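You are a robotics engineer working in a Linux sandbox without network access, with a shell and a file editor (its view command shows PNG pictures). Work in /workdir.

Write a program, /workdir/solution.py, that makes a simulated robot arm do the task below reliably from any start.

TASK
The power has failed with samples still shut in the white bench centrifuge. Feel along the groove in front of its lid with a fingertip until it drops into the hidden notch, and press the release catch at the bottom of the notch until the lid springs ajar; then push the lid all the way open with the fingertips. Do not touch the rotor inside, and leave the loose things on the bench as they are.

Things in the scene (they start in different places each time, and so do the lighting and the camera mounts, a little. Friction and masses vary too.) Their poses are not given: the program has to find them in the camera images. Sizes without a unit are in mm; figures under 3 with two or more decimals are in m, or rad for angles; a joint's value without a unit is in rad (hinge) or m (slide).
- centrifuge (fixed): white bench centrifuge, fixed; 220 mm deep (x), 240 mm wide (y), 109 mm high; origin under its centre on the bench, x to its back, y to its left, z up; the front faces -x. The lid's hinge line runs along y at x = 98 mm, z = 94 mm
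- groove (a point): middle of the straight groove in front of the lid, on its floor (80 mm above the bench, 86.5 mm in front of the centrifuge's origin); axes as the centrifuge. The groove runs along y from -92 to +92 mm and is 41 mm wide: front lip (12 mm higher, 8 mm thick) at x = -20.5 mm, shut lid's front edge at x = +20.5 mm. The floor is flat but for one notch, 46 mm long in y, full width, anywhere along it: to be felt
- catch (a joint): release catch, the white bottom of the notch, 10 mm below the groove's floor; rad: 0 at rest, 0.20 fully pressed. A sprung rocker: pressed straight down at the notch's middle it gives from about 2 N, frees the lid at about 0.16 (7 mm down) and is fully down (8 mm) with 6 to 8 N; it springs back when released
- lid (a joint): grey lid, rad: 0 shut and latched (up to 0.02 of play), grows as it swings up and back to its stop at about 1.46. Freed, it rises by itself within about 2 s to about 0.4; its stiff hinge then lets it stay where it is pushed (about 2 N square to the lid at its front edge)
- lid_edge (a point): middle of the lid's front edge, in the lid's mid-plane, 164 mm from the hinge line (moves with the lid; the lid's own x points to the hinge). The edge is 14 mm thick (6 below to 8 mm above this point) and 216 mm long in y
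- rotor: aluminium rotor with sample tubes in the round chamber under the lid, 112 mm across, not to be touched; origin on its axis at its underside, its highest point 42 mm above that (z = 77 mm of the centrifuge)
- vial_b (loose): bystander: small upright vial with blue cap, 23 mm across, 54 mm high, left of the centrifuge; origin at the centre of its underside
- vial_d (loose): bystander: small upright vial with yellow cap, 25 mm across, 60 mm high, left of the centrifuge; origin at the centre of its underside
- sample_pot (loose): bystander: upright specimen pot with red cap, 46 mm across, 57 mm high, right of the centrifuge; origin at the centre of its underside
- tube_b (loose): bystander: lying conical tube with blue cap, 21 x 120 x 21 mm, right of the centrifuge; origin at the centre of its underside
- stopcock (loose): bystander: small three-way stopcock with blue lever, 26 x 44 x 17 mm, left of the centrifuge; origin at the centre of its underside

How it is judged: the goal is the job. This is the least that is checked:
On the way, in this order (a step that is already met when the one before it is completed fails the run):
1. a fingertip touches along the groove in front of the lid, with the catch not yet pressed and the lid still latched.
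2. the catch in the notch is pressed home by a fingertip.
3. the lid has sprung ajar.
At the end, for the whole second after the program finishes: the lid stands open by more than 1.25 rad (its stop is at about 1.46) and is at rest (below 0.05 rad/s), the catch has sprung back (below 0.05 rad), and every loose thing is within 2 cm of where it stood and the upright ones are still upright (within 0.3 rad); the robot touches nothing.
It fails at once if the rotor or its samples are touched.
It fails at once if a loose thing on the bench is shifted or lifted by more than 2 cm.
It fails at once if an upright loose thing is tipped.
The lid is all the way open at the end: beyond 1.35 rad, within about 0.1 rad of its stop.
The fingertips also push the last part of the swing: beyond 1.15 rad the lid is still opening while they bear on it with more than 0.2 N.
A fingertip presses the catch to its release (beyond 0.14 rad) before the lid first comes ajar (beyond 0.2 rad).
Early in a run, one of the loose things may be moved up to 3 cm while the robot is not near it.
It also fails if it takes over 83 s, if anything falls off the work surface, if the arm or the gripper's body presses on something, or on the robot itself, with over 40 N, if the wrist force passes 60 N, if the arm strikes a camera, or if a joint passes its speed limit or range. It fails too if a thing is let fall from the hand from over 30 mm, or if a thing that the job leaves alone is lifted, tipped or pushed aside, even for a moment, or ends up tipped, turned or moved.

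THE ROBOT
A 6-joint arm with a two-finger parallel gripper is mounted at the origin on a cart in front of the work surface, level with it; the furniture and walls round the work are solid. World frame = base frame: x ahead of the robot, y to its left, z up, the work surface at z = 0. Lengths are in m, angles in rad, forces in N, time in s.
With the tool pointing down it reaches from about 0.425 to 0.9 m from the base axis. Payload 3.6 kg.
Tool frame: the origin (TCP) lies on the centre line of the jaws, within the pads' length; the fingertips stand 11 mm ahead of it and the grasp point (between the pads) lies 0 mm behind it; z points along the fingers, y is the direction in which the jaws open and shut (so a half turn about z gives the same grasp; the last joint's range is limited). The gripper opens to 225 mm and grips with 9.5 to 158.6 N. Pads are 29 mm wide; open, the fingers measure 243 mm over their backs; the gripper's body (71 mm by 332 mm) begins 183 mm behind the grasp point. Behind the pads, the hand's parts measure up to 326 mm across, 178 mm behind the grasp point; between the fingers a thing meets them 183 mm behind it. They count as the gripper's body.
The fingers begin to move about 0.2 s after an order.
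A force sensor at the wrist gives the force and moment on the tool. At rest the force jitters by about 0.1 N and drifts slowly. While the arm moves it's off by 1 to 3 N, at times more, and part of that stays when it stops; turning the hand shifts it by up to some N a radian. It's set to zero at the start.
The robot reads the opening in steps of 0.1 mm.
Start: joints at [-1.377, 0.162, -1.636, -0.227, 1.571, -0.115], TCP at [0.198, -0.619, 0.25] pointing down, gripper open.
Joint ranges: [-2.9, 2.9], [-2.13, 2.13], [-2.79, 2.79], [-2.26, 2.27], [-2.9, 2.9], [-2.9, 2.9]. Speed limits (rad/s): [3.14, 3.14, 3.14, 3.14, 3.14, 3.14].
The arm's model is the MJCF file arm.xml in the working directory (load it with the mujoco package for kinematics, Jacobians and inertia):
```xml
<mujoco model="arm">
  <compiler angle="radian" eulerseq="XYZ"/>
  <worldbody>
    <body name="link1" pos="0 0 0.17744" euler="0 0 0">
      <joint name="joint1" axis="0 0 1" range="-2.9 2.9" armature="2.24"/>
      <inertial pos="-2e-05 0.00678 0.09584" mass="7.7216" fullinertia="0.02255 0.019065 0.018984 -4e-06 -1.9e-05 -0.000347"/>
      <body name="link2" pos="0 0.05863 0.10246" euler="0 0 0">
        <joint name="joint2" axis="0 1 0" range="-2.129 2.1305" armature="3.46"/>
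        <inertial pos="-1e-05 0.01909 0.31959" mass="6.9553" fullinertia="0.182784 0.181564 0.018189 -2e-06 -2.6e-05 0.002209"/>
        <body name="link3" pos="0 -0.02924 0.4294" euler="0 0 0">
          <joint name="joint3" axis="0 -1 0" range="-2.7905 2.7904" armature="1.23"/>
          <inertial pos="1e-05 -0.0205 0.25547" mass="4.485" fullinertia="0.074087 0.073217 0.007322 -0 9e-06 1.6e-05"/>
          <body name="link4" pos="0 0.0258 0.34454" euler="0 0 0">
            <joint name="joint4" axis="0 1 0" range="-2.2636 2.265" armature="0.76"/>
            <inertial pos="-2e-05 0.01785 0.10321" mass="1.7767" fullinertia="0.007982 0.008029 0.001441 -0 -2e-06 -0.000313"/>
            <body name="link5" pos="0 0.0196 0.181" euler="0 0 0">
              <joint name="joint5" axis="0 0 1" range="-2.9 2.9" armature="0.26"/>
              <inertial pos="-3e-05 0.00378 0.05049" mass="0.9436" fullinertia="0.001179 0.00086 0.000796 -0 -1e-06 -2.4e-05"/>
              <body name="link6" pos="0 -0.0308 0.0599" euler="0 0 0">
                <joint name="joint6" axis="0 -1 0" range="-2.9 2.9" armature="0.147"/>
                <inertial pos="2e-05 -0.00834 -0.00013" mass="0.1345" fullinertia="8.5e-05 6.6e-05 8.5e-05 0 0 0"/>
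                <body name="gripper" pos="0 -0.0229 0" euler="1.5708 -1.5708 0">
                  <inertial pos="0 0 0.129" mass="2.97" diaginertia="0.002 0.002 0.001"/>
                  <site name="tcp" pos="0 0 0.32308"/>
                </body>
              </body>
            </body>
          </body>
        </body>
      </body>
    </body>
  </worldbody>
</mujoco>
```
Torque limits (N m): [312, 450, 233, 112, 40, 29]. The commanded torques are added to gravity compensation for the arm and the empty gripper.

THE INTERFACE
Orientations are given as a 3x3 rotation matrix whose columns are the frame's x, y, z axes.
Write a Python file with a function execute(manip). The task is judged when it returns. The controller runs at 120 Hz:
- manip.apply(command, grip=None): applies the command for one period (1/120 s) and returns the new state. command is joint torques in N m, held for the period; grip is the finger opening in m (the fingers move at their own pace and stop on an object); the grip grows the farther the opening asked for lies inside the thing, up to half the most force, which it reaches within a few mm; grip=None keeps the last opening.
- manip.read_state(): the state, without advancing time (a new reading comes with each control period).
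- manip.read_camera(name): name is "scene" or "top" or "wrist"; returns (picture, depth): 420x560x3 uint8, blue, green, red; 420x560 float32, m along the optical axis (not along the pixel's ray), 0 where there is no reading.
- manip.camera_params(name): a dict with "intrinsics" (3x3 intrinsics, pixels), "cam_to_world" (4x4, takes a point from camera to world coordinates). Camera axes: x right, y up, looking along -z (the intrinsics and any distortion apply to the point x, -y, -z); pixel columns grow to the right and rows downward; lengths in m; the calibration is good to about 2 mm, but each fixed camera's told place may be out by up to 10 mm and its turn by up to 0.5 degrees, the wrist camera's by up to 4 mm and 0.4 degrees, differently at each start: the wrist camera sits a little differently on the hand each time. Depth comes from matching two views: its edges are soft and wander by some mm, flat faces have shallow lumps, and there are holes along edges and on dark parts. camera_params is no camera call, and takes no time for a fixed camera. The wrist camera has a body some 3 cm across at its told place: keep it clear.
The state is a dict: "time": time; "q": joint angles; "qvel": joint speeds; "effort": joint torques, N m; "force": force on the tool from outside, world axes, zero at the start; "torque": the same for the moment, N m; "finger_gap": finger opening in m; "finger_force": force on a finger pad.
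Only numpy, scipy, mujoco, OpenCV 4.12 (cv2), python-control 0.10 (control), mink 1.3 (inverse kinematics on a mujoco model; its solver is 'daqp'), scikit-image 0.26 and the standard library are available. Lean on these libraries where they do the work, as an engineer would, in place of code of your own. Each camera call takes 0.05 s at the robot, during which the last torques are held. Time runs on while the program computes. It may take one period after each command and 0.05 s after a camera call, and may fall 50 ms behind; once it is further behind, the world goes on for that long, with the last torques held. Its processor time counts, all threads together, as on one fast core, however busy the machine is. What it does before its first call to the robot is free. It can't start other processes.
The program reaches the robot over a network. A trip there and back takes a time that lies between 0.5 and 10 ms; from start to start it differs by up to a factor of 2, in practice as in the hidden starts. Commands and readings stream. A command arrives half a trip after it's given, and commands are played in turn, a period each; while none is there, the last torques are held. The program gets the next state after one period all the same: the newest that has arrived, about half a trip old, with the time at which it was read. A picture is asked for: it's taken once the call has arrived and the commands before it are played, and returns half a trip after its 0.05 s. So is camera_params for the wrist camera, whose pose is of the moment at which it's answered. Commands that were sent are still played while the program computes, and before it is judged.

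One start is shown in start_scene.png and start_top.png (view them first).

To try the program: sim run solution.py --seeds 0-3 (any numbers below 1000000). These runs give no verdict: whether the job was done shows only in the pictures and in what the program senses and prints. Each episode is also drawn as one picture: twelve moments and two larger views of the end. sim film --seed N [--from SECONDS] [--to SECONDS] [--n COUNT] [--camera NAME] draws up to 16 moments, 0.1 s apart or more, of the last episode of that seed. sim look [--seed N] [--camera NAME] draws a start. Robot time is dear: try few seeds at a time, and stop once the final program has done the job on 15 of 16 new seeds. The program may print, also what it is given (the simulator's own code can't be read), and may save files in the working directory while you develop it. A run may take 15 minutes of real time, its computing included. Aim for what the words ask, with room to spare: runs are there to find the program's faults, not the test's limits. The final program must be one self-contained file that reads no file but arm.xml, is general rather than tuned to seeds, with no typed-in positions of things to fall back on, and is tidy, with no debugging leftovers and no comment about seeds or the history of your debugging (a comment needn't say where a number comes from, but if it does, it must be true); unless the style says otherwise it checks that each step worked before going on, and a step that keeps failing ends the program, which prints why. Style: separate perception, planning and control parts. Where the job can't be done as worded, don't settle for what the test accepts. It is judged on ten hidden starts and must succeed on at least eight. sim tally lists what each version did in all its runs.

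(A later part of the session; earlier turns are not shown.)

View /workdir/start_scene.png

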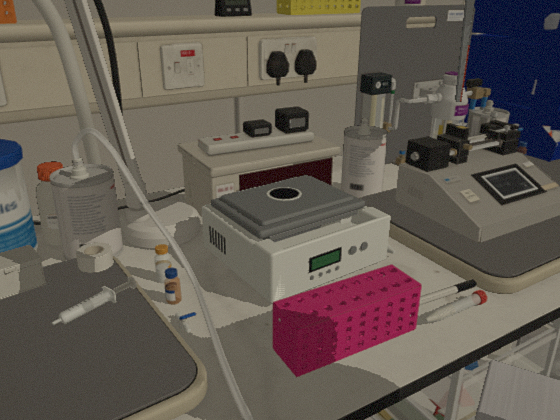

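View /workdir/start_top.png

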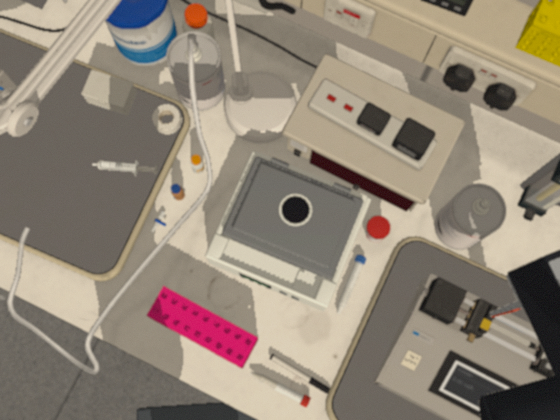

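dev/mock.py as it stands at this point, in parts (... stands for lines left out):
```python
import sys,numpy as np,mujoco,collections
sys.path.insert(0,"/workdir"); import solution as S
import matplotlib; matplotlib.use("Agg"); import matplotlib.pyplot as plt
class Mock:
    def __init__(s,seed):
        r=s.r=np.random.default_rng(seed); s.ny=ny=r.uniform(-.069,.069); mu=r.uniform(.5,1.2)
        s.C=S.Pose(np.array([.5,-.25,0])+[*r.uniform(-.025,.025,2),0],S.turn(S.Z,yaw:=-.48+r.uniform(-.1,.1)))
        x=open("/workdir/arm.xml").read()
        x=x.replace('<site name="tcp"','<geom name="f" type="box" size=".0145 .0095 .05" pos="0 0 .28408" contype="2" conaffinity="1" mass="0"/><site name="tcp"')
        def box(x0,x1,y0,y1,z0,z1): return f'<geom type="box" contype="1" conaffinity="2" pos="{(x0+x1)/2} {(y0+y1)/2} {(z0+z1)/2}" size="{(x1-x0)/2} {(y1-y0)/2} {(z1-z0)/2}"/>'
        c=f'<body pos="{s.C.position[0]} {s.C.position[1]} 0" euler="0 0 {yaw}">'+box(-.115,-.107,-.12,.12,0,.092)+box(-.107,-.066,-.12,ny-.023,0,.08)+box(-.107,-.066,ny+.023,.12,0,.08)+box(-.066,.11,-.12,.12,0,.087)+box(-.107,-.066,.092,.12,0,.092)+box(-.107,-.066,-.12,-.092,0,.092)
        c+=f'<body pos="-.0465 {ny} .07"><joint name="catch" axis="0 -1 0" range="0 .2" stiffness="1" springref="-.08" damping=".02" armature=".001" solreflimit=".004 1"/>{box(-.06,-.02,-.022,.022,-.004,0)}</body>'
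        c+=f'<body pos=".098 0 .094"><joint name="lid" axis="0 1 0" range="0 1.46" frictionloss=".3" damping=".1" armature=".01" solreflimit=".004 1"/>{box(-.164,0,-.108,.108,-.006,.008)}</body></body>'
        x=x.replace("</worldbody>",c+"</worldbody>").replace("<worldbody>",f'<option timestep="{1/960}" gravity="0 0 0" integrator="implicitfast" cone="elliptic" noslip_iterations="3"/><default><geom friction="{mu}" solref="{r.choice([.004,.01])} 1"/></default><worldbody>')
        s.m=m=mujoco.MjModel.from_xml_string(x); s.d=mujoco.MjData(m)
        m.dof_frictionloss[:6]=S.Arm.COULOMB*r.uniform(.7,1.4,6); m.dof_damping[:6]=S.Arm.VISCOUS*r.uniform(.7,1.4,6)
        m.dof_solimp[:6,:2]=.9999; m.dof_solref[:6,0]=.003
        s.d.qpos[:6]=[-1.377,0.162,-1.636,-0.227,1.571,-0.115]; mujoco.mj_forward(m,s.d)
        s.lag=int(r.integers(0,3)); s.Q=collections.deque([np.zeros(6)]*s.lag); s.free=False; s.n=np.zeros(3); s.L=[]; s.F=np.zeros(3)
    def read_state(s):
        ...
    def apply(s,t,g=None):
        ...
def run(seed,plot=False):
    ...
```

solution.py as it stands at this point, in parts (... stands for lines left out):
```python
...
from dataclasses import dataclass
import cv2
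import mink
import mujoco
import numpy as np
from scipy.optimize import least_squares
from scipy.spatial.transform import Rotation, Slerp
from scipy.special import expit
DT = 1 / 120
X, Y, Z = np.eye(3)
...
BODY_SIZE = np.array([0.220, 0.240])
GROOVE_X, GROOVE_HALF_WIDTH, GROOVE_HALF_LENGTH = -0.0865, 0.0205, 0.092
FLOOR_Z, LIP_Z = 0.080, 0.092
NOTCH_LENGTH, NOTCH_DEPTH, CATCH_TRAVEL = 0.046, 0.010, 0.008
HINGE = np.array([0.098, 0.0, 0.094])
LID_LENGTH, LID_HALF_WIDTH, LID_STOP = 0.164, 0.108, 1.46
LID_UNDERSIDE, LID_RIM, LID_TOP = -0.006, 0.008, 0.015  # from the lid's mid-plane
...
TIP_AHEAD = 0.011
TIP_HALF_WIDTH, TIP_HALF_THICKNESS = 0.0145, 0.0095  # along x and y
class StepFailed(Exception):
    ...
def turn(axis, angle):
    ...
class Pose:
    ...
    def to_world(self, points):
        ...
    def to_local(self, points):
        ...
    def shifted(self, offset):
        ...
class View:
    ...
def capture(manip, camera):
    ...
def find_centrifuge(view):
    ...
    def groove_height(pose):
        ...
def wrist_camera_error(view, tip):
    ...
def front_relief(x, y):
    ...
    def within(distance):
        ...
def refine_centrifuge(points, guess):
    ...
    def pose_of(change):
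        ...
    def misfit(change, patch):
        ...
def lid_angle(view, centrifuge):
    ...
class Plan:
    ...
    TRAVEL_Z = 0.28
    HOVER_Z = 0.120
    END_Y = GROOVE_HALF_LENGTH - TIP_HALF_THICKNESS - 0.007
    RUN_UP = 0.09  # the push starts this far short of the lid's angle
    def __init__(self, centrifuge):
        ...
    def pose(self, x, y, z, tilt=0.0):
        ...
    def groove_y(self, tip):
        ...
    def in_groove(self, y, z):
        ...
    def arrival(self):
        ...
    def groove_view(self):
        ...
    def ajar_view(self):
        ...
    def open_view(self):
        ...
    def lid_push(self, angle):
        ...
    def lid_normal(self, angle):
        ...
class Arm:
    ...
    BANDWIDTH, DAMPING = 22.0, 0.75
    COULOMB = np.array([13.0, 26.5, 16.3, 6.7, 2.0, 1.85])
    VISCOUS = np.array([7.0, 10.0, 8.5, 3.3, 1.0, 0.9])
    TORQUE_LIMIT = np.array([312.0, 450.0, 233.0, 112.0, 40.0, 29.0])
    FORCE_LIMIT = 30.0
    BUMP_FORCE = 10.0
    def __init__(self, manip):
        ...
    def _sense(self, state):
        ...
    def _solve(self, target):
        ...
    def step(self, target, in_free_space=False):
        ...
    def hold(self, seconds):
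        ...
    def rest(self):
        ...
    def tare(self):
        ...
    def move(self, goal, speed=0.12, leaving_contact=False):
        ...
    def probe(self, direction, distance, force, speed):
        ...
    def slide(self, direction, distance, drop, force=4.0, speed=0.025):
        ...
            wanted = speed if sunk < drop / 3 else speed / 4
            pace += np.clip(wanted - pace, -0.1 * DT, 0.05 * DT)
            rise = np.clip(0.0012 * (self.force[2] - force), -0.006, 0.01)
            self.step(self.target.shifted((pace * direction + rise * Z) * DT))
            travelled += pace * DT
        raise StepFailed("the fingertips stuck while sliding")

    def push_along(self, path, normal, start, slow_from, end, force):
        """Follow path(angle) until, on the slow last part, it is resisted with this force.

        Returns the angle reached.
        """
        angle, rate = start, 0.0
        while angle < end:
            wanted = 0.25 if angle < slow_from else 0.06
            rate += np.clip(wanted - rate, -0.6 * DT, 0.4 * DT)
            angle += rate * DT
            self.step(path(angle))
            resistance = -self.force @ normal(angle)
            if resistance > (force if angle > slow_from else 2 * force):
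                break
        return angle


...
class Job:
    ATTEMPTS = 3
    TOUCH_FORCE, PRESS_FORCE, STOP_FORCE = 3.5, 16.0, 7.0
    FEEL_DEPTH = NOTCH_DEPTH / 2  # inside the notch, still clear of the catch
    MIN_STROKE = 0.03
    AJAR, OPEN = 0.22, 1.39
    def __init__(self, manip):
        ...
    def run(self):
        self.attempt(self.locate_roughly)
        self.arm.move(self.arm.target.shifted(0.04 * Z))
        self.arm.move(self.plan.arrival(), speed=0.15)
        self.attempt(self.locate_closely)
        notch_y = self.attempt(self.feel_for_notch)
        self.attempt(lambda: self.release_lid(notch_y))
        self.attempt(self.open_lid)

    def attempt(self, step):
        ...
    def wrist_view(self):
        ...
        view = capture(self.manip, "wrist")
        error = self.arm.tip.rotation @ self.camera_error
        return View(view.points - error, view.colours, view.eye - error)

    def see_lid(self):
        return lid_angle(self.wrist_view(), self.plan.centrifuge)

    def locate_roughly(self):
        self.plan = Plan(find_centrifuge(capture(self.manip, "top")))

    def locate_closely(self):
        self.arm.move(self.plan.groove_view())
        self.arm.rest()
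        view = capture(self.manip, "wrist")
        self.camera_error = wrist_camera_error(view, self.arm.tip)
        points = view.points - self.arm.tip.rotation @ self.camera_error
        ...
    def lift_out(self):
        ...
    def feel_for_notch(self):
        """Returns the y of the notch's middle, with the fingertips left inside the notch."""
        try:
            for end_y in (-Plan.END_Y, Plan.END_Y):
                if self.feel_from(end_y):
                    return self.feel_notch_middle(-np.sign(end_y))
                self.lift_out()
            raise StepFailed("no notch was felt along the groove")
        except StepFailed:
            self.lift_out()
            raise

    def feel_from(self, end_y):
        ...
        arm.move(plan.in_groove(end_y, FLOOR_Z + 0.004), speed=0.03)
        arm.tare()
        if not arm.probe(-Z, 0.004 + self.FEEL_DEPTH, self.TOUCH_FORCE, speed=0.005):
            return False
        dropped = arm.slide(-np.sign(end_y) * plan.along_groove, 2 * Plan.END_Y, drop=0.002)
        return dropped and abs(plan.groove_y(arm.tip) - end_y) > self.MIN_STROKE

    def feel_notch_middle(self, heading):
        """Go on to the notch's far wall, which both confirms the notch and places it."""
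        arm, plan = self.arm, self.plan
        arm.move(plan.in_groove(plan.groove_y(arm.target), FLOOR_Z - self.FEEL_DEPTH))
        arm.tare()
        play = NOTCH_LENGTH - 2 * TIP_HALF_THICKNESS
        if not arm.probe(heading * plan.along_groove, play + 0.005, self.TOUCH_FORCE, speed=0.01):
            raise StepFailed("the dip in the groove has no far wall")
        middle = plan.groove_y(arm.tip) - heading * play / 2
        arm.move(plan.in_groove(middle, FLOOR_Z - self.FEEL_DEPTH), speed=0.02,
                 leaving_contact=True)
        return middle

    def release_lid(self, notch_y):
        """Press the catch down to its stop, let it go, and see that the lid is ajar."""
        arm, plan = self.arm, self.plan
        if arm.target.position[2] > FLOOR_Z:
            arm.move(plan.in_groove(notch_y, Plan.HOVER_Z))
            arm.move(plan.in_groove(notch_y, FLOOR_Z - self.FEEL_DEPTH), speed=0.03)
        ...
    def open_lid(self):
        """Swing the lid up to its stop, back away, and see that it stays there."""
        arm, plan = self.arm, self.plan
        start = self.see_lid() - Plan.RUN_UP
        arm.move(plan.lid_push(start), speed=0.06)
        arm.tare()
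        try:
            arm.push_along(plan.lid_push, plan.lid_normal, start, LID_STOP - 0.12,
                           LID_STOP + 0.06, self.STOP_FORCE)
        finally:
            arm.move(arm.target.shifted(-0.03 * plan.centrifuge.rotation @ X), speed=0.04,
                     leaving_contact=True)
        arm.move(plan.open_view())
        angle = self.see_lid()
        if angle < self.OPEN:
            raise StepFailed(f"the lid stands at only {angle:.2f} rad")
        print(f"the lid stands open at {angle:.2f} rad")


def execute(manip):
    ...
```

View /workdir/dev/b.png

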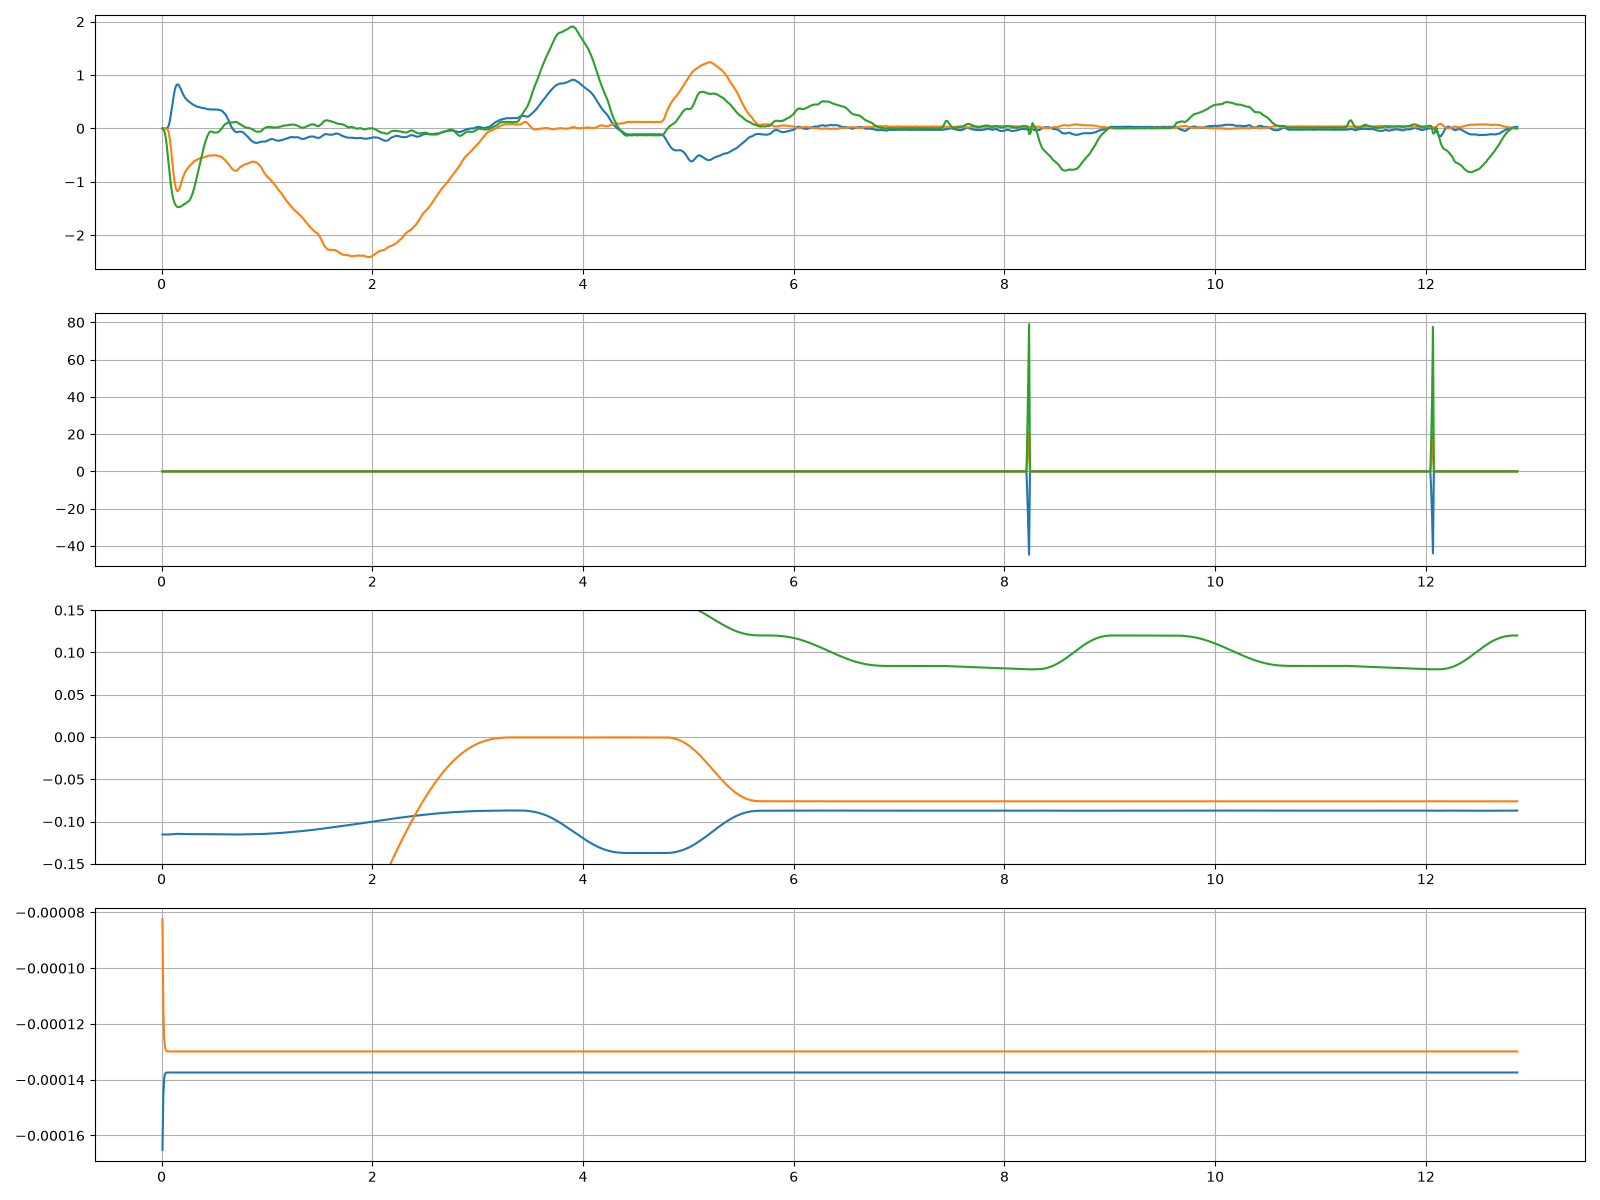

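```bash
cd /workdir; cat > dev/dbg.py <<'E'
import sys; sys.path.insert(0,"dev")
from mock import *
np.set_printoptions(suppress=True,linewidth=200,precision=3)
o=Mock.apply
def ap(s,t,g=None):
    r=o(s,t,g)
    if 8.15<s.d.time<8.3: print(round(s.d.time,3),t[:4].round(1),s.d.qvel[:4]*1e3,s.job.arm.speed[:4]*1e3,s.L[-1][[3,6]]*1e3,s.L[-1][7:10].round(1))
    return r
Mock.apply=ap; run(0)
E
python dev/dbg.py
```

```text
8.158 [  6.4  32.6 -17.8  -9.1] [ -0.     11.202  -8.419 -20.531] [  0.     11.777  -9.196 -20.973] [80.31  80.271] [0. 0. 0.]
8.167 [  6.6  32.1 -17.7  -9.1] [  0.     11.057  -9.182 -20.253] [ -0.     11.78   -9.194 -20.975] [80.272 80.229] [0. 0. 0.]
8.175 [  6.7  32.1 -17.8  -9.1] [ -0.     11.664  -9.354 -20.739] [  0.     11.783  -9.193 -20.976] [80.232 80.188] [0. 0. 0.]
8.183 [  6.5  32.2 -17.9  -9.1] [ -0.     11.543  -9.282 -20.763] [  0.     11.786  -9.192 -20.978] [80.189 80.146] [0. 0. 0.]
8.192 [  6.7  32.5 -17.9  -9.1] [  0.     11.459  -9.675 -21.079] [ -0.    11.79  -9.19 -20.98] [80.15  80.104] [0. 0. 0.]
8.2 [  6.1  32.2 -17.5  -9.3] [  0.     11.493 -10.041 -21.179] [ -0.     11.793  -9.189 -20.982] [80.105 80.063] [0. 0. 0.]
8.208 [  6.9  32.2 -17.7  -9.2] [ -0.     11.966 -10.362 -21.223] [  0.     11.796  -9.188 -20.983] [80.062 80.021] [0. 0. 0.]
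8.217 [  6.3  31.8 -17.5  -9.2] [  0.      2.239  -7.571 -13.063] [ -0.     11.799  -9.186 -20.985] [80.016 79.979] [-12.3   5.8  20.6]
8.225 [ 10.9 -43.3  23.    9.9] [ 0.001  0.003 -0.155 -0.203] [ 0.797 -6.572  4.63  11.202] [79.987 80.001] [-28.7  13.5  47. ]
8.233 [ 15.6 -46.5  23.8  10.3] [ 0.001  0.002 -0.006 -0.003] [  1.594 -24.156  17.842  41.998] [79.983 80.085] [-44.7  21.   79.1]
8.242 [ 6.4 -5.8  6.6  9.6] [ -0.    -15.046  13.247  22.106] [ 0.    -0.126  0.098  0.224] [79.984 80.085] [0. 0. 0.]
trying again: the force on the hand grew too large
8.25 [  7.3 -13.4   9.7   8.9] [  1.29  -34.5    28.225  49.998] [-0.    -0.51   0.397  0.907] [80.018 80.087] [0. 0. 0.]
8.258 [ 6.6 18.5 -4.9 -2.6] [ 0.    -1.203  4.756 21.491] [ 0.    -0.126  0.098  0.224] [80.136 80.087] [0. 0. 0.]
8.267 [ 7.5 16.6 -5.3 -7.6] [ 0.    -0.     0.001 16.243] [ 0.    -0.864  0.673  1.537] [80.188 80.09 ] [0. 0. 0.]
8.275 [ 7.1 -1.   1.7 -3.3] [-0.    -0.     0.     0.001] [ 0.    -2.298  1.791  4.089] [80.157 80.099] [0. 0. 0.]
8.283 [  7.2 -25.6  12.4   9.2] [-0. -0.  0.  0.] [-0.    -4.381  3.414  7.795] [80.153 80.114] [0. 0. 0.]
8.292 [  7.1 -34.   18.8   9.3] [-0. -0.  0.  0.] [-0.    -7.068  5.51  12.578] [80.153 80.139] [0. 0. 0.]
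8.3 [  7.  -35.4  19.1   9.6] [ 0.     0.    -0.     0.609] [ -0.    -10.314   8.043  18.357] [80.151 80.175] [0. 0. 0.]
trying again: the hand bumped into something
FAIL the force on the hand grew too large
0 lag 2 notch 0.019 t 12.9 Fmax [44.7 21.  79.1] err [0.1 0.1 0.8] catch -0.000 lid -0.000 [1.01 1.   1.   0.99 0.79 1.  ]
```

```bash
cd /workdir; sed -i 's/r.choice(\[.004,.01\])/SOL/; s/^class Mock:/import os; SOL=os.environ.get("SOL",".02")\nclass Mock:/' dev/mock.py; python dev/mock.py 0 1 2 3
cat > dev/wrap.py <<'E'

# ---- dev logging
import pickle, time as _t
_exec=execute; _L=[]; _V=[]; _J=[]; _tag=[""]; _E=[]
_s=Arm._sense
def _sense(self,st):
    _s(self,st)
    if hasattr(self,"target"): _L.append(np.r_[st["time"],self.tip.position,self.target.position,st["force"]-self.force_zero,st["q"],self.reference.q,self.coulomb,st["torque"],st["finger_gap"],st["effort"]])
Arm._sense=_sense
def _w(cls,n):
    f=getattr(cls,n)
    def g(self,*a,**k):
        if not _J and cls is Job: _J.append(self)
        t0=_L[-1][0] if _L else 0
        r=f(self,*a,**k); _E.append((n,t0,_L[-1][0] if _L else 0,r)); return r
    setattr(cls,n,g)
for n in ("locate_roughly","locate_closely","feel_from","feel_notch_middle","release_lid","open_lid","see_lid"): _w(Job,n)
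for n in ("probe","slide","push_along"): _w(Arm,n)
class _M:
    def __init__(s,m): s.m=m; s.apply=m.apply; s.read_state=m.read_state
    def camera_params(s,c): s.p=s.m.camera_params(c); return s.p
    def read_camera(s,c):
        r=s.m.read_camera(c); _V.append((c,r,s.p,_L[-1][10:16] if _L else None)); return r
def execute(m):
    try: _exec(_M(m))
    finally:
        j=_J[0]; C=j.plan.centrifuge; name="/workdir/dev/r_%d.pkl"%int(_t.time()*100%1e8)
        print(name,C.position.round(4),round(np.arctan2(C.rotation[1,0],C.rotation[0,0]),3),"cam",j.camera_error.round(4),"Fc",j.arm.coulomb.round(1))
        print("; ".join("%s %.1f %s"%(n,b,"" if r is None else round(float(r),3)) for n,a,b,r in _E))
        pickle.dump(dict(L=np.array(_L),V=_V,C=(C.position,C.rotation),E=_E),open(name,"wb"))
E
cat > dev/pl.py <<'E'
import pickle,glob,sys,os,numpy as np,cv2
import matplotlib; matplotlib.use("Agg"); import matplotlib.pyplot as plt
fs=sorted(glob.glob("dev/r_*.pkl"),key=os.path.getmtime)
D=pickle.load(open(fs[int(sys.argv[1])] if len(sys.argv[1])<4 else sys.argv[1],"rb")); L=D["L"]; p,R=D["C"]
if len(sys.argv)>2: L=L[(L[:,0]>float(sys.argv[2]))&(L[:,0]<float(sys.argv[3]))]
t=L[:,0]; x=(L[:,1:4]-p)@R; r=(L[:,4:7]-p)@R; F=L[:,7:10]@R
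f,a=plt.subplots(4,1,figsize=(16,13))
a[0].plot(t,(x-r)*1e3);a[1].plot(t,F);a[2].plot(t,x[:,:2]*1e3);a[3].plot(t,np.minimum(x[:,2],.086)*1e3,t,np.minimum(r[:,2],.086)*1e3);[y.grid() for y in a];plt.tight_layout();plt.savefig("dev/b.png")
ims=[v[1][0] for v in D["V"]][-4:]
while len(ims)<4: ims.append(ims[0]*0)
cv2.imwrite("dev/a.png",np.vstack([np.hstack(ims[:2]),np.hstack(ims[2:])]))
E
cat solution.py > dev/e2.py; cat >> dev/e2.py <<'E'
def _feel(self):
    arm,plan=self.arm,self.plan
    arm.move(plan.in_groove(-0.07, Plan.HOVER_Z), speed=0.1)
    arm.move(plan.in_groove(-0.07, FLOOR_Z + 0.004), speed=0.03)
    for d in (X,-X):
        arm.tare(); arm.probe(plan.centrifuge.rotation@d,0.014,3.5,0.003); print("x wall",plan.centrifuge.to_local(arm.tip.position).round(4)); arm.hold(.2)
        arm.move(plan.in_groove(-0.07, FLOOR_Z + 0.004), speed=0.02,leaving_contact=True)
    arm.tare(); arm.probe(-plan.along_groove,0.02,3.5,0.004); print("y wall",plan.centrifuge.to_local(arm.tip.position).round(4)); arm.hold(.2)
    arm.move(plan.in_groove(-0.07, FLOOR_Z + 0.004), speed=0.02,leaving_contact=True)
    arm.tare(); arm.probe(-Z,0.009,3.5,0.002); print("floor",plan.centrifuge.to_local(arm.tip.position).round(4)); arm.hold(.5)
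    self.lift_out()
    return _f(self)
_f=Job.feel_for_notch; Job.feel_for_notch=_feel; Job.ATTEMPTS=1
E
cat dev/wrap.py >> dev/e2.py
```

```bash
cd /workdir; sim run dev/e2.py --seeds 1; python dev/pl.py -1 6 99
```

View /workdir/dev/b.png

```text
the lid stands open at 1.46 rad
0 lag 0 notch 0.019 t 30.7 Fmax [27.3 17.2 31. ] err [2.  1.6 1.6] catch 0.201 lid 1.460 [0.99 1.02 1.   1.03 1.   1.01]
the lid stands open at 1.46 rad
1 lag 1 notch 0.002 t 30.5 Fmax [27.3 16.1 47.9] err [1.9 1.3 1.6] catch 0.201 lid 1.460 [1.   0.99 1.02 0.98 1.04 1.  ]
the lid stands open at 1.46 rad
2 lag 2 notch -0.033 t 28.7 Fmax [26.1 14.  38.9] err [1.9 1.3 1.8] catch 0.200 lid 1.460 [1.   1.   1.02 0.99 1.   1.01]
the lid stands open at 1.46 rad
3 lag 0 notch -0.057 t 38.0 Fmax [33.4 12.5 52.7] err [2.  1.7 1.6] catch 0.201 lid 1.460 [1.   1.   1.02 1.02 1.27 1.  ]
```

```text
seed 1: ran (47.73 s)
  peaks (forces smoothed over 0.04 s; joint_speed as a share of its limit): {'wrist_N': 24.35, 'joint_speed': 0.42}
  printed:
    x wall [-0.0816 -0.0701  0.084 ]
    x wall [-0.0937 -0.0699  0.0841]
    y wall [-0.087  -0.0833  0.0839]
    floor [-0.0865 -0.07    0.08  ]
    the lid stands open at 1.48 rad
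    /workdir/dev/r_22489936.pkl [ 0.5073 -0.2767  0.    ] -0.445 cam [-0.003  -0.0035  0.    ] Fc [13.  25.8 16.6  6.7  1.8  1.9]
    locate_roughly 0.0 ; locate_closely 4.9 ; probe 9.4 1.0; probe 13.1 1.0; probe 17.7 1.0; probe 21.1 1.0; probe 25.4 1.0; slide 27.5 1.0; feel_from 27.5 1.0; probe 30.8 1.0; feel_notch_middle 31.5 -0.023; probe 33.8 1.0; see_lid 36.7 0.427; release_lid 36.7 ; see_lid 37.0 0.427; push_along 44.3 1.478; see_lid 46.4 1.475; open_lid 46.4 
seed 1 drawn, picture: /workdir/pics/film_4_1.png
1 run
```

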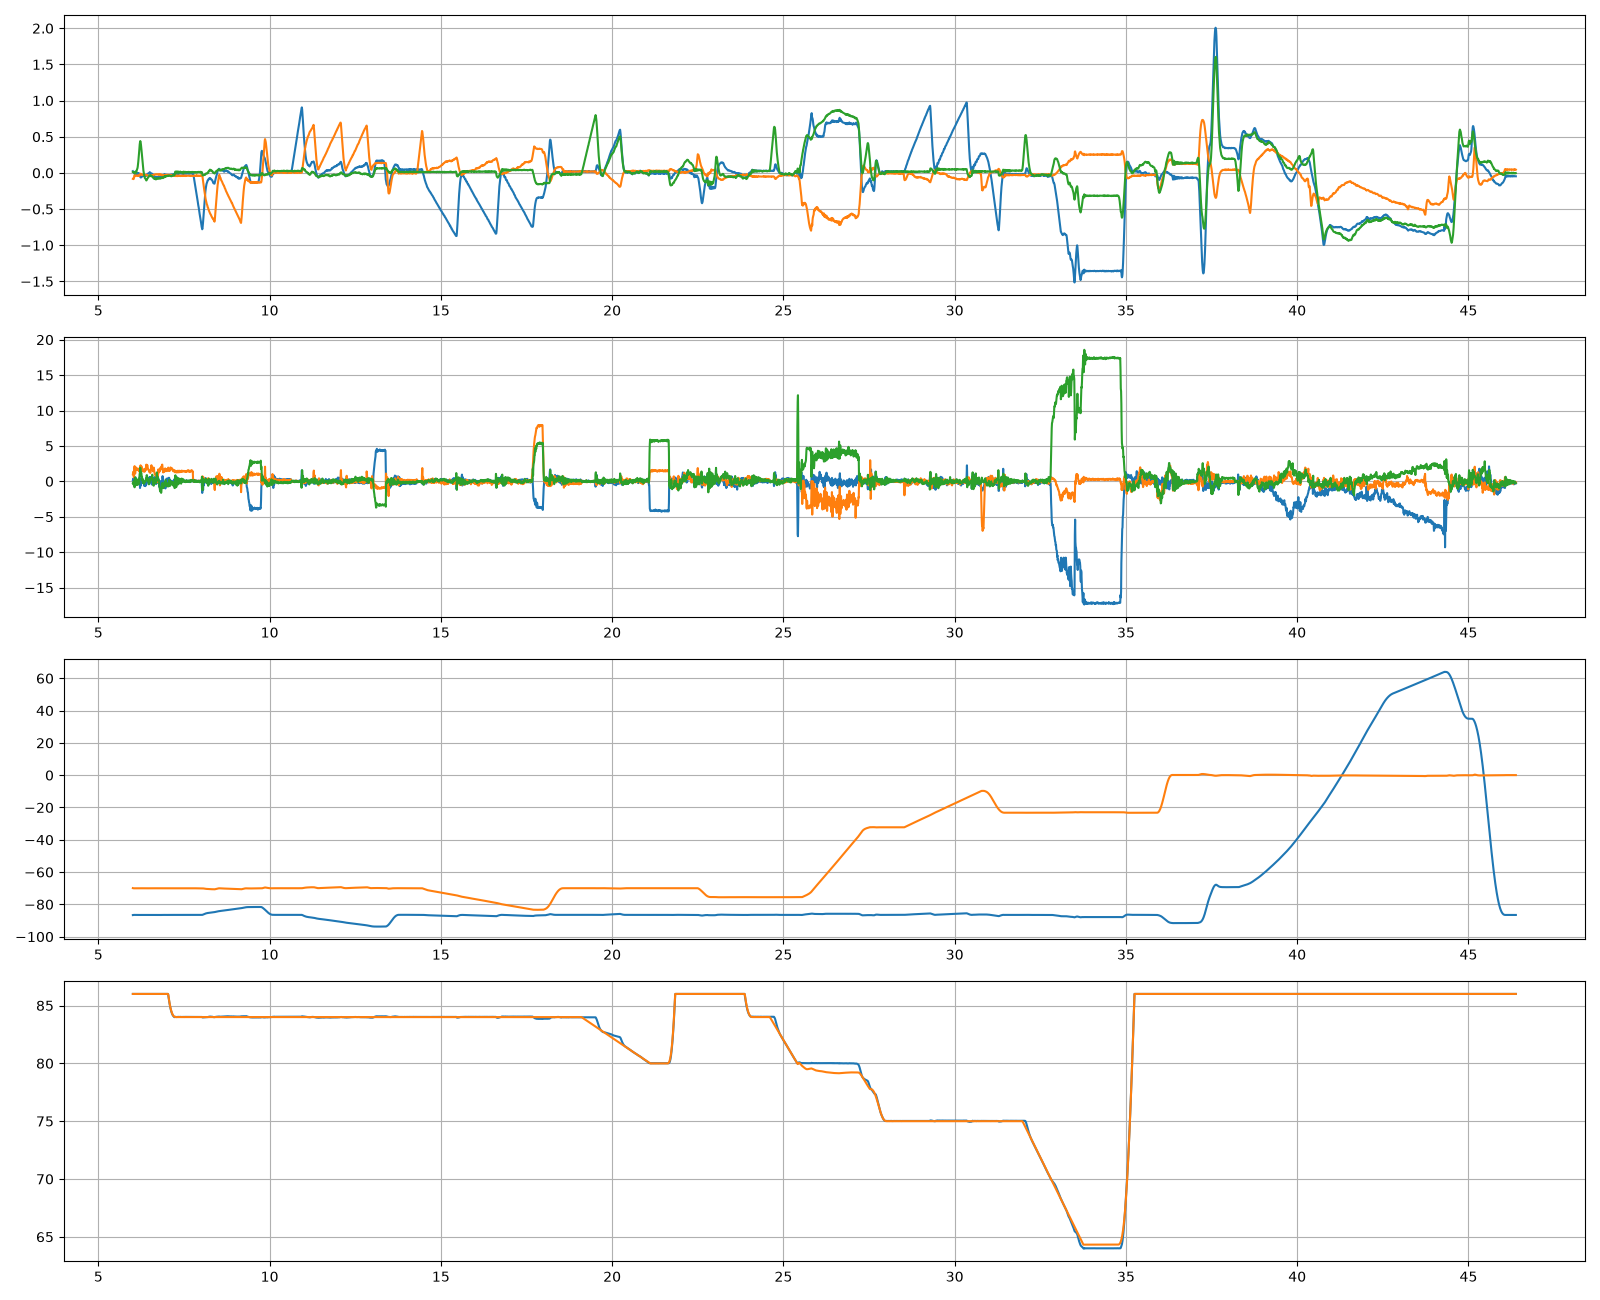

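```bash
cd /workdir; python dev/pl.py -1 38 46; sim film --seed 1 --from 36.5 --to 45.5 --n 12
```

View /workdir/dev/b.png

View /workdir/dev/a.png

View /workdir/pics/film_4_1.png

```text
picture: /workdir/pics/part_0_1.png
```

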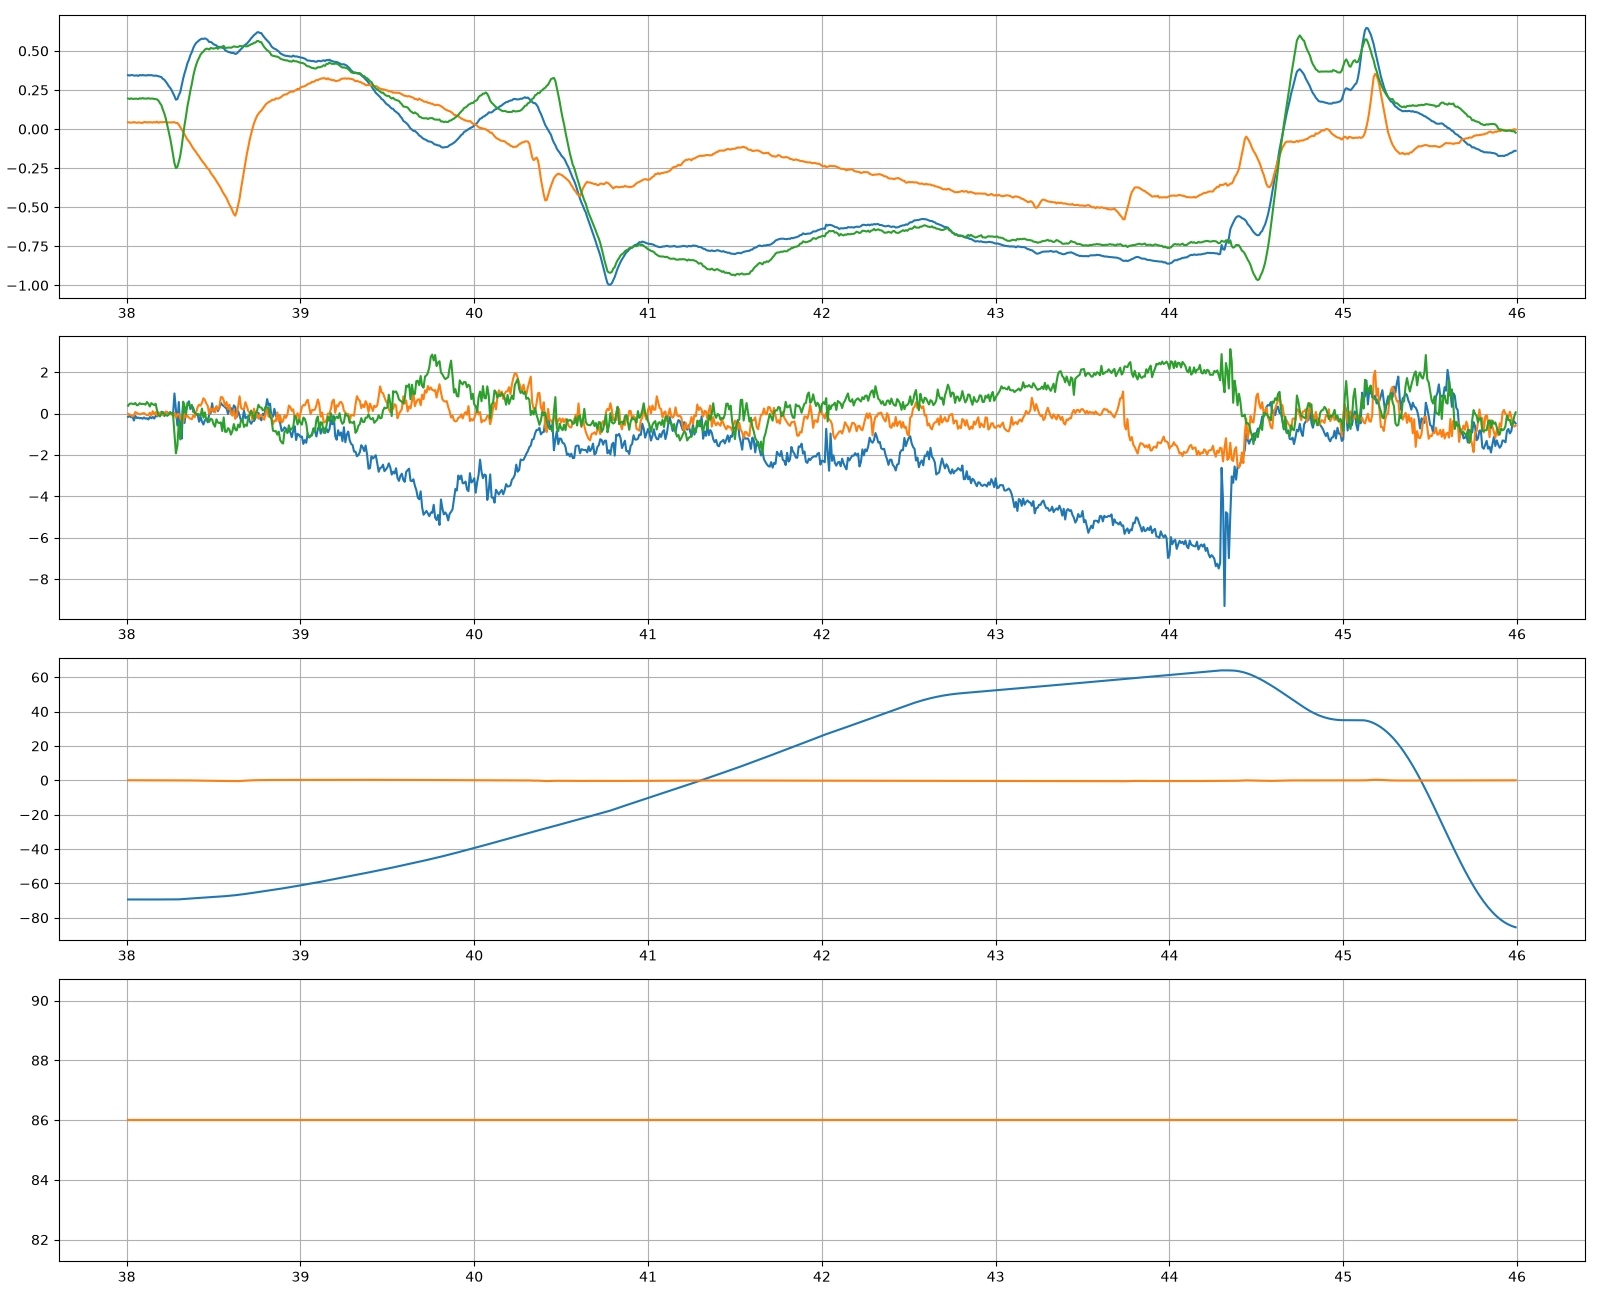

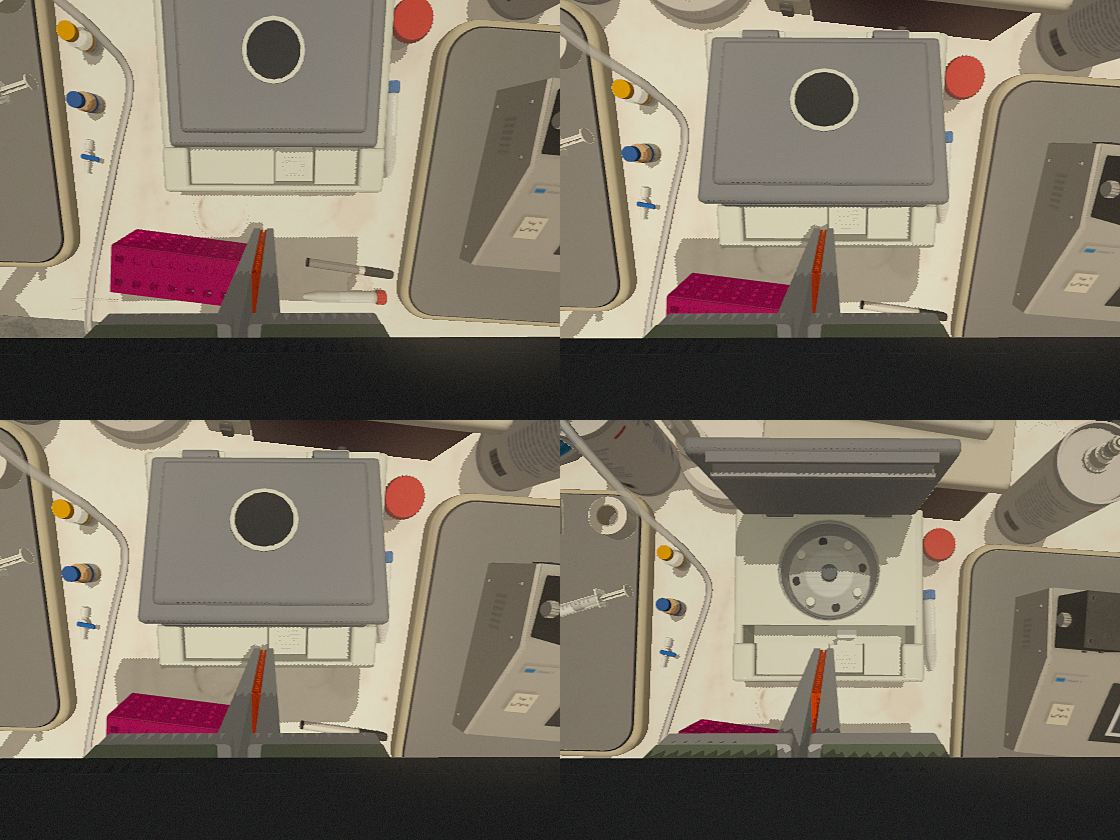

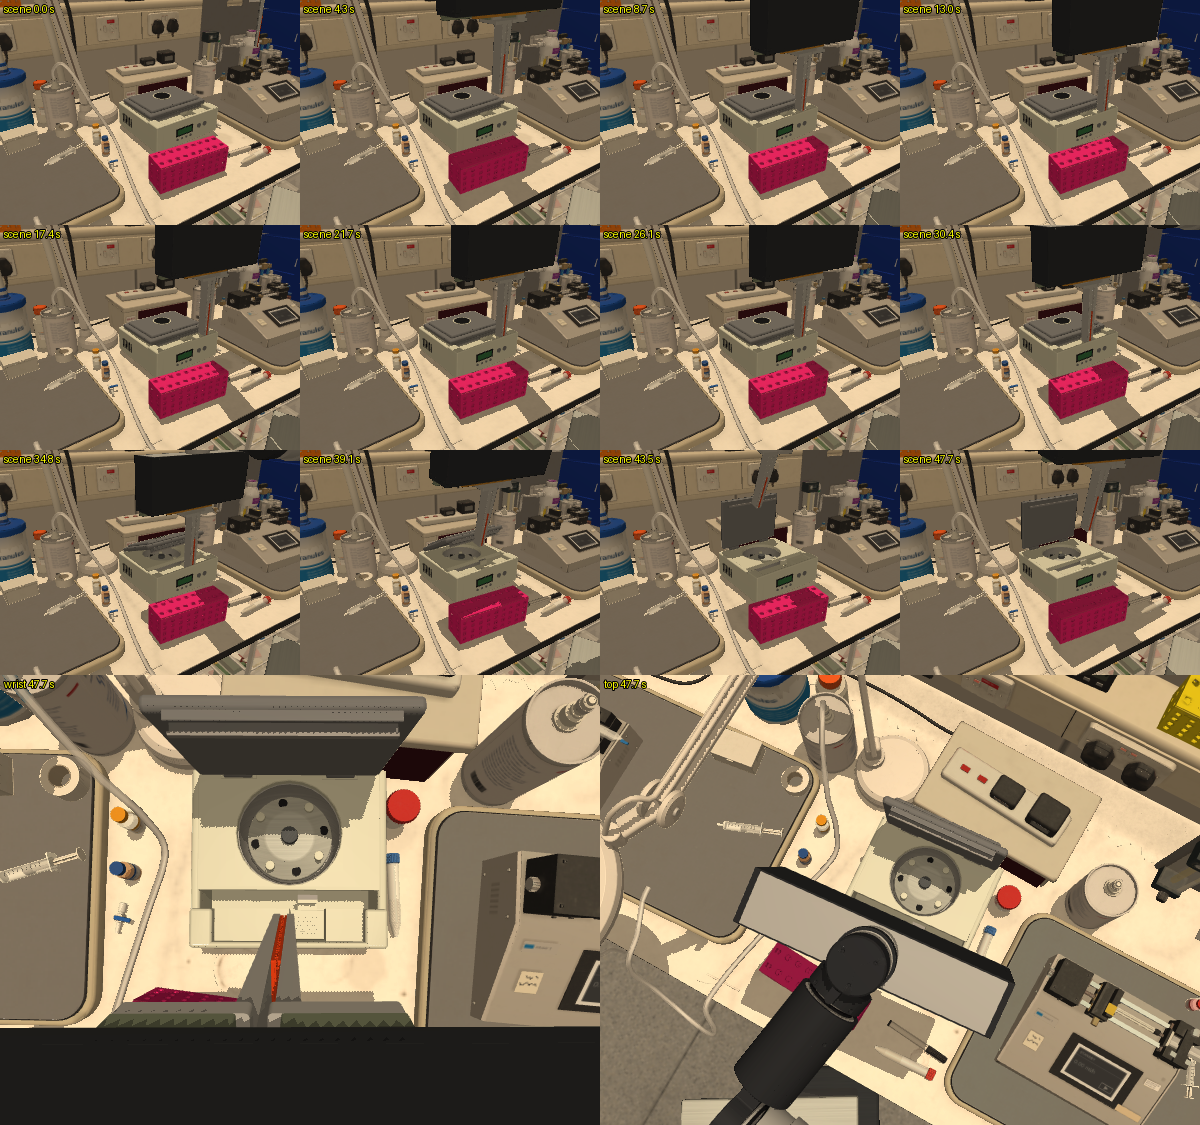

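```bash
cd /workdir; cat > dev/prof.py <<'E'
import sys,pickle,glob,numpy as np,os,cv2
sys.path.insert(0,"/workdir"); import solution as S
import matplotlib; matplotlib.use("Agg"); import matplotlib.pyplot as plt
D=pickle.load(open(max(glob.glob("dev/r_*.pkl"),key=os.path.getmtime),"rb")); C=S.Pose(*D["C"])
class M:
    def __init__(s,v): s.v=v
    def camera_params(s,c): return s.v[2]
    def read_camera(s,c): return s.v[1]
f,a=plt.subplots(1,2,figsize=(18,9))
v=S.capture(M(D["V"][-1]),""); P=C.to_local(v.points)+[.003,0,0]; k=abs(P[:,1])<.07
a[0].plot(P[k,0]*1e3,P[k,2]*1e3,".",ms=1); a[0].set_xlim(20,130);a[0].set_ylim(160,270);a[0].grid()
L=D["L"]; x=C.to_local(L[:,1:4]); a[0].plot(x[:,0]*1e3+13.4,x[:,2]*1e3+5.6)
a[1].imshow(D["V"][-1][1][0][:120,120:280,::-1])
plt.tight_layout();plt.savefig("dev/b.png")
E
python dev/prof.py; sim film --seed 1 --from 42 --to 44.6 --n 4 --camera wrist
```

View /workdir/dev/b.png

View /workdir/pics/part_0_1.png

```text
picture: /workdir/pics/part_1_1.png
```

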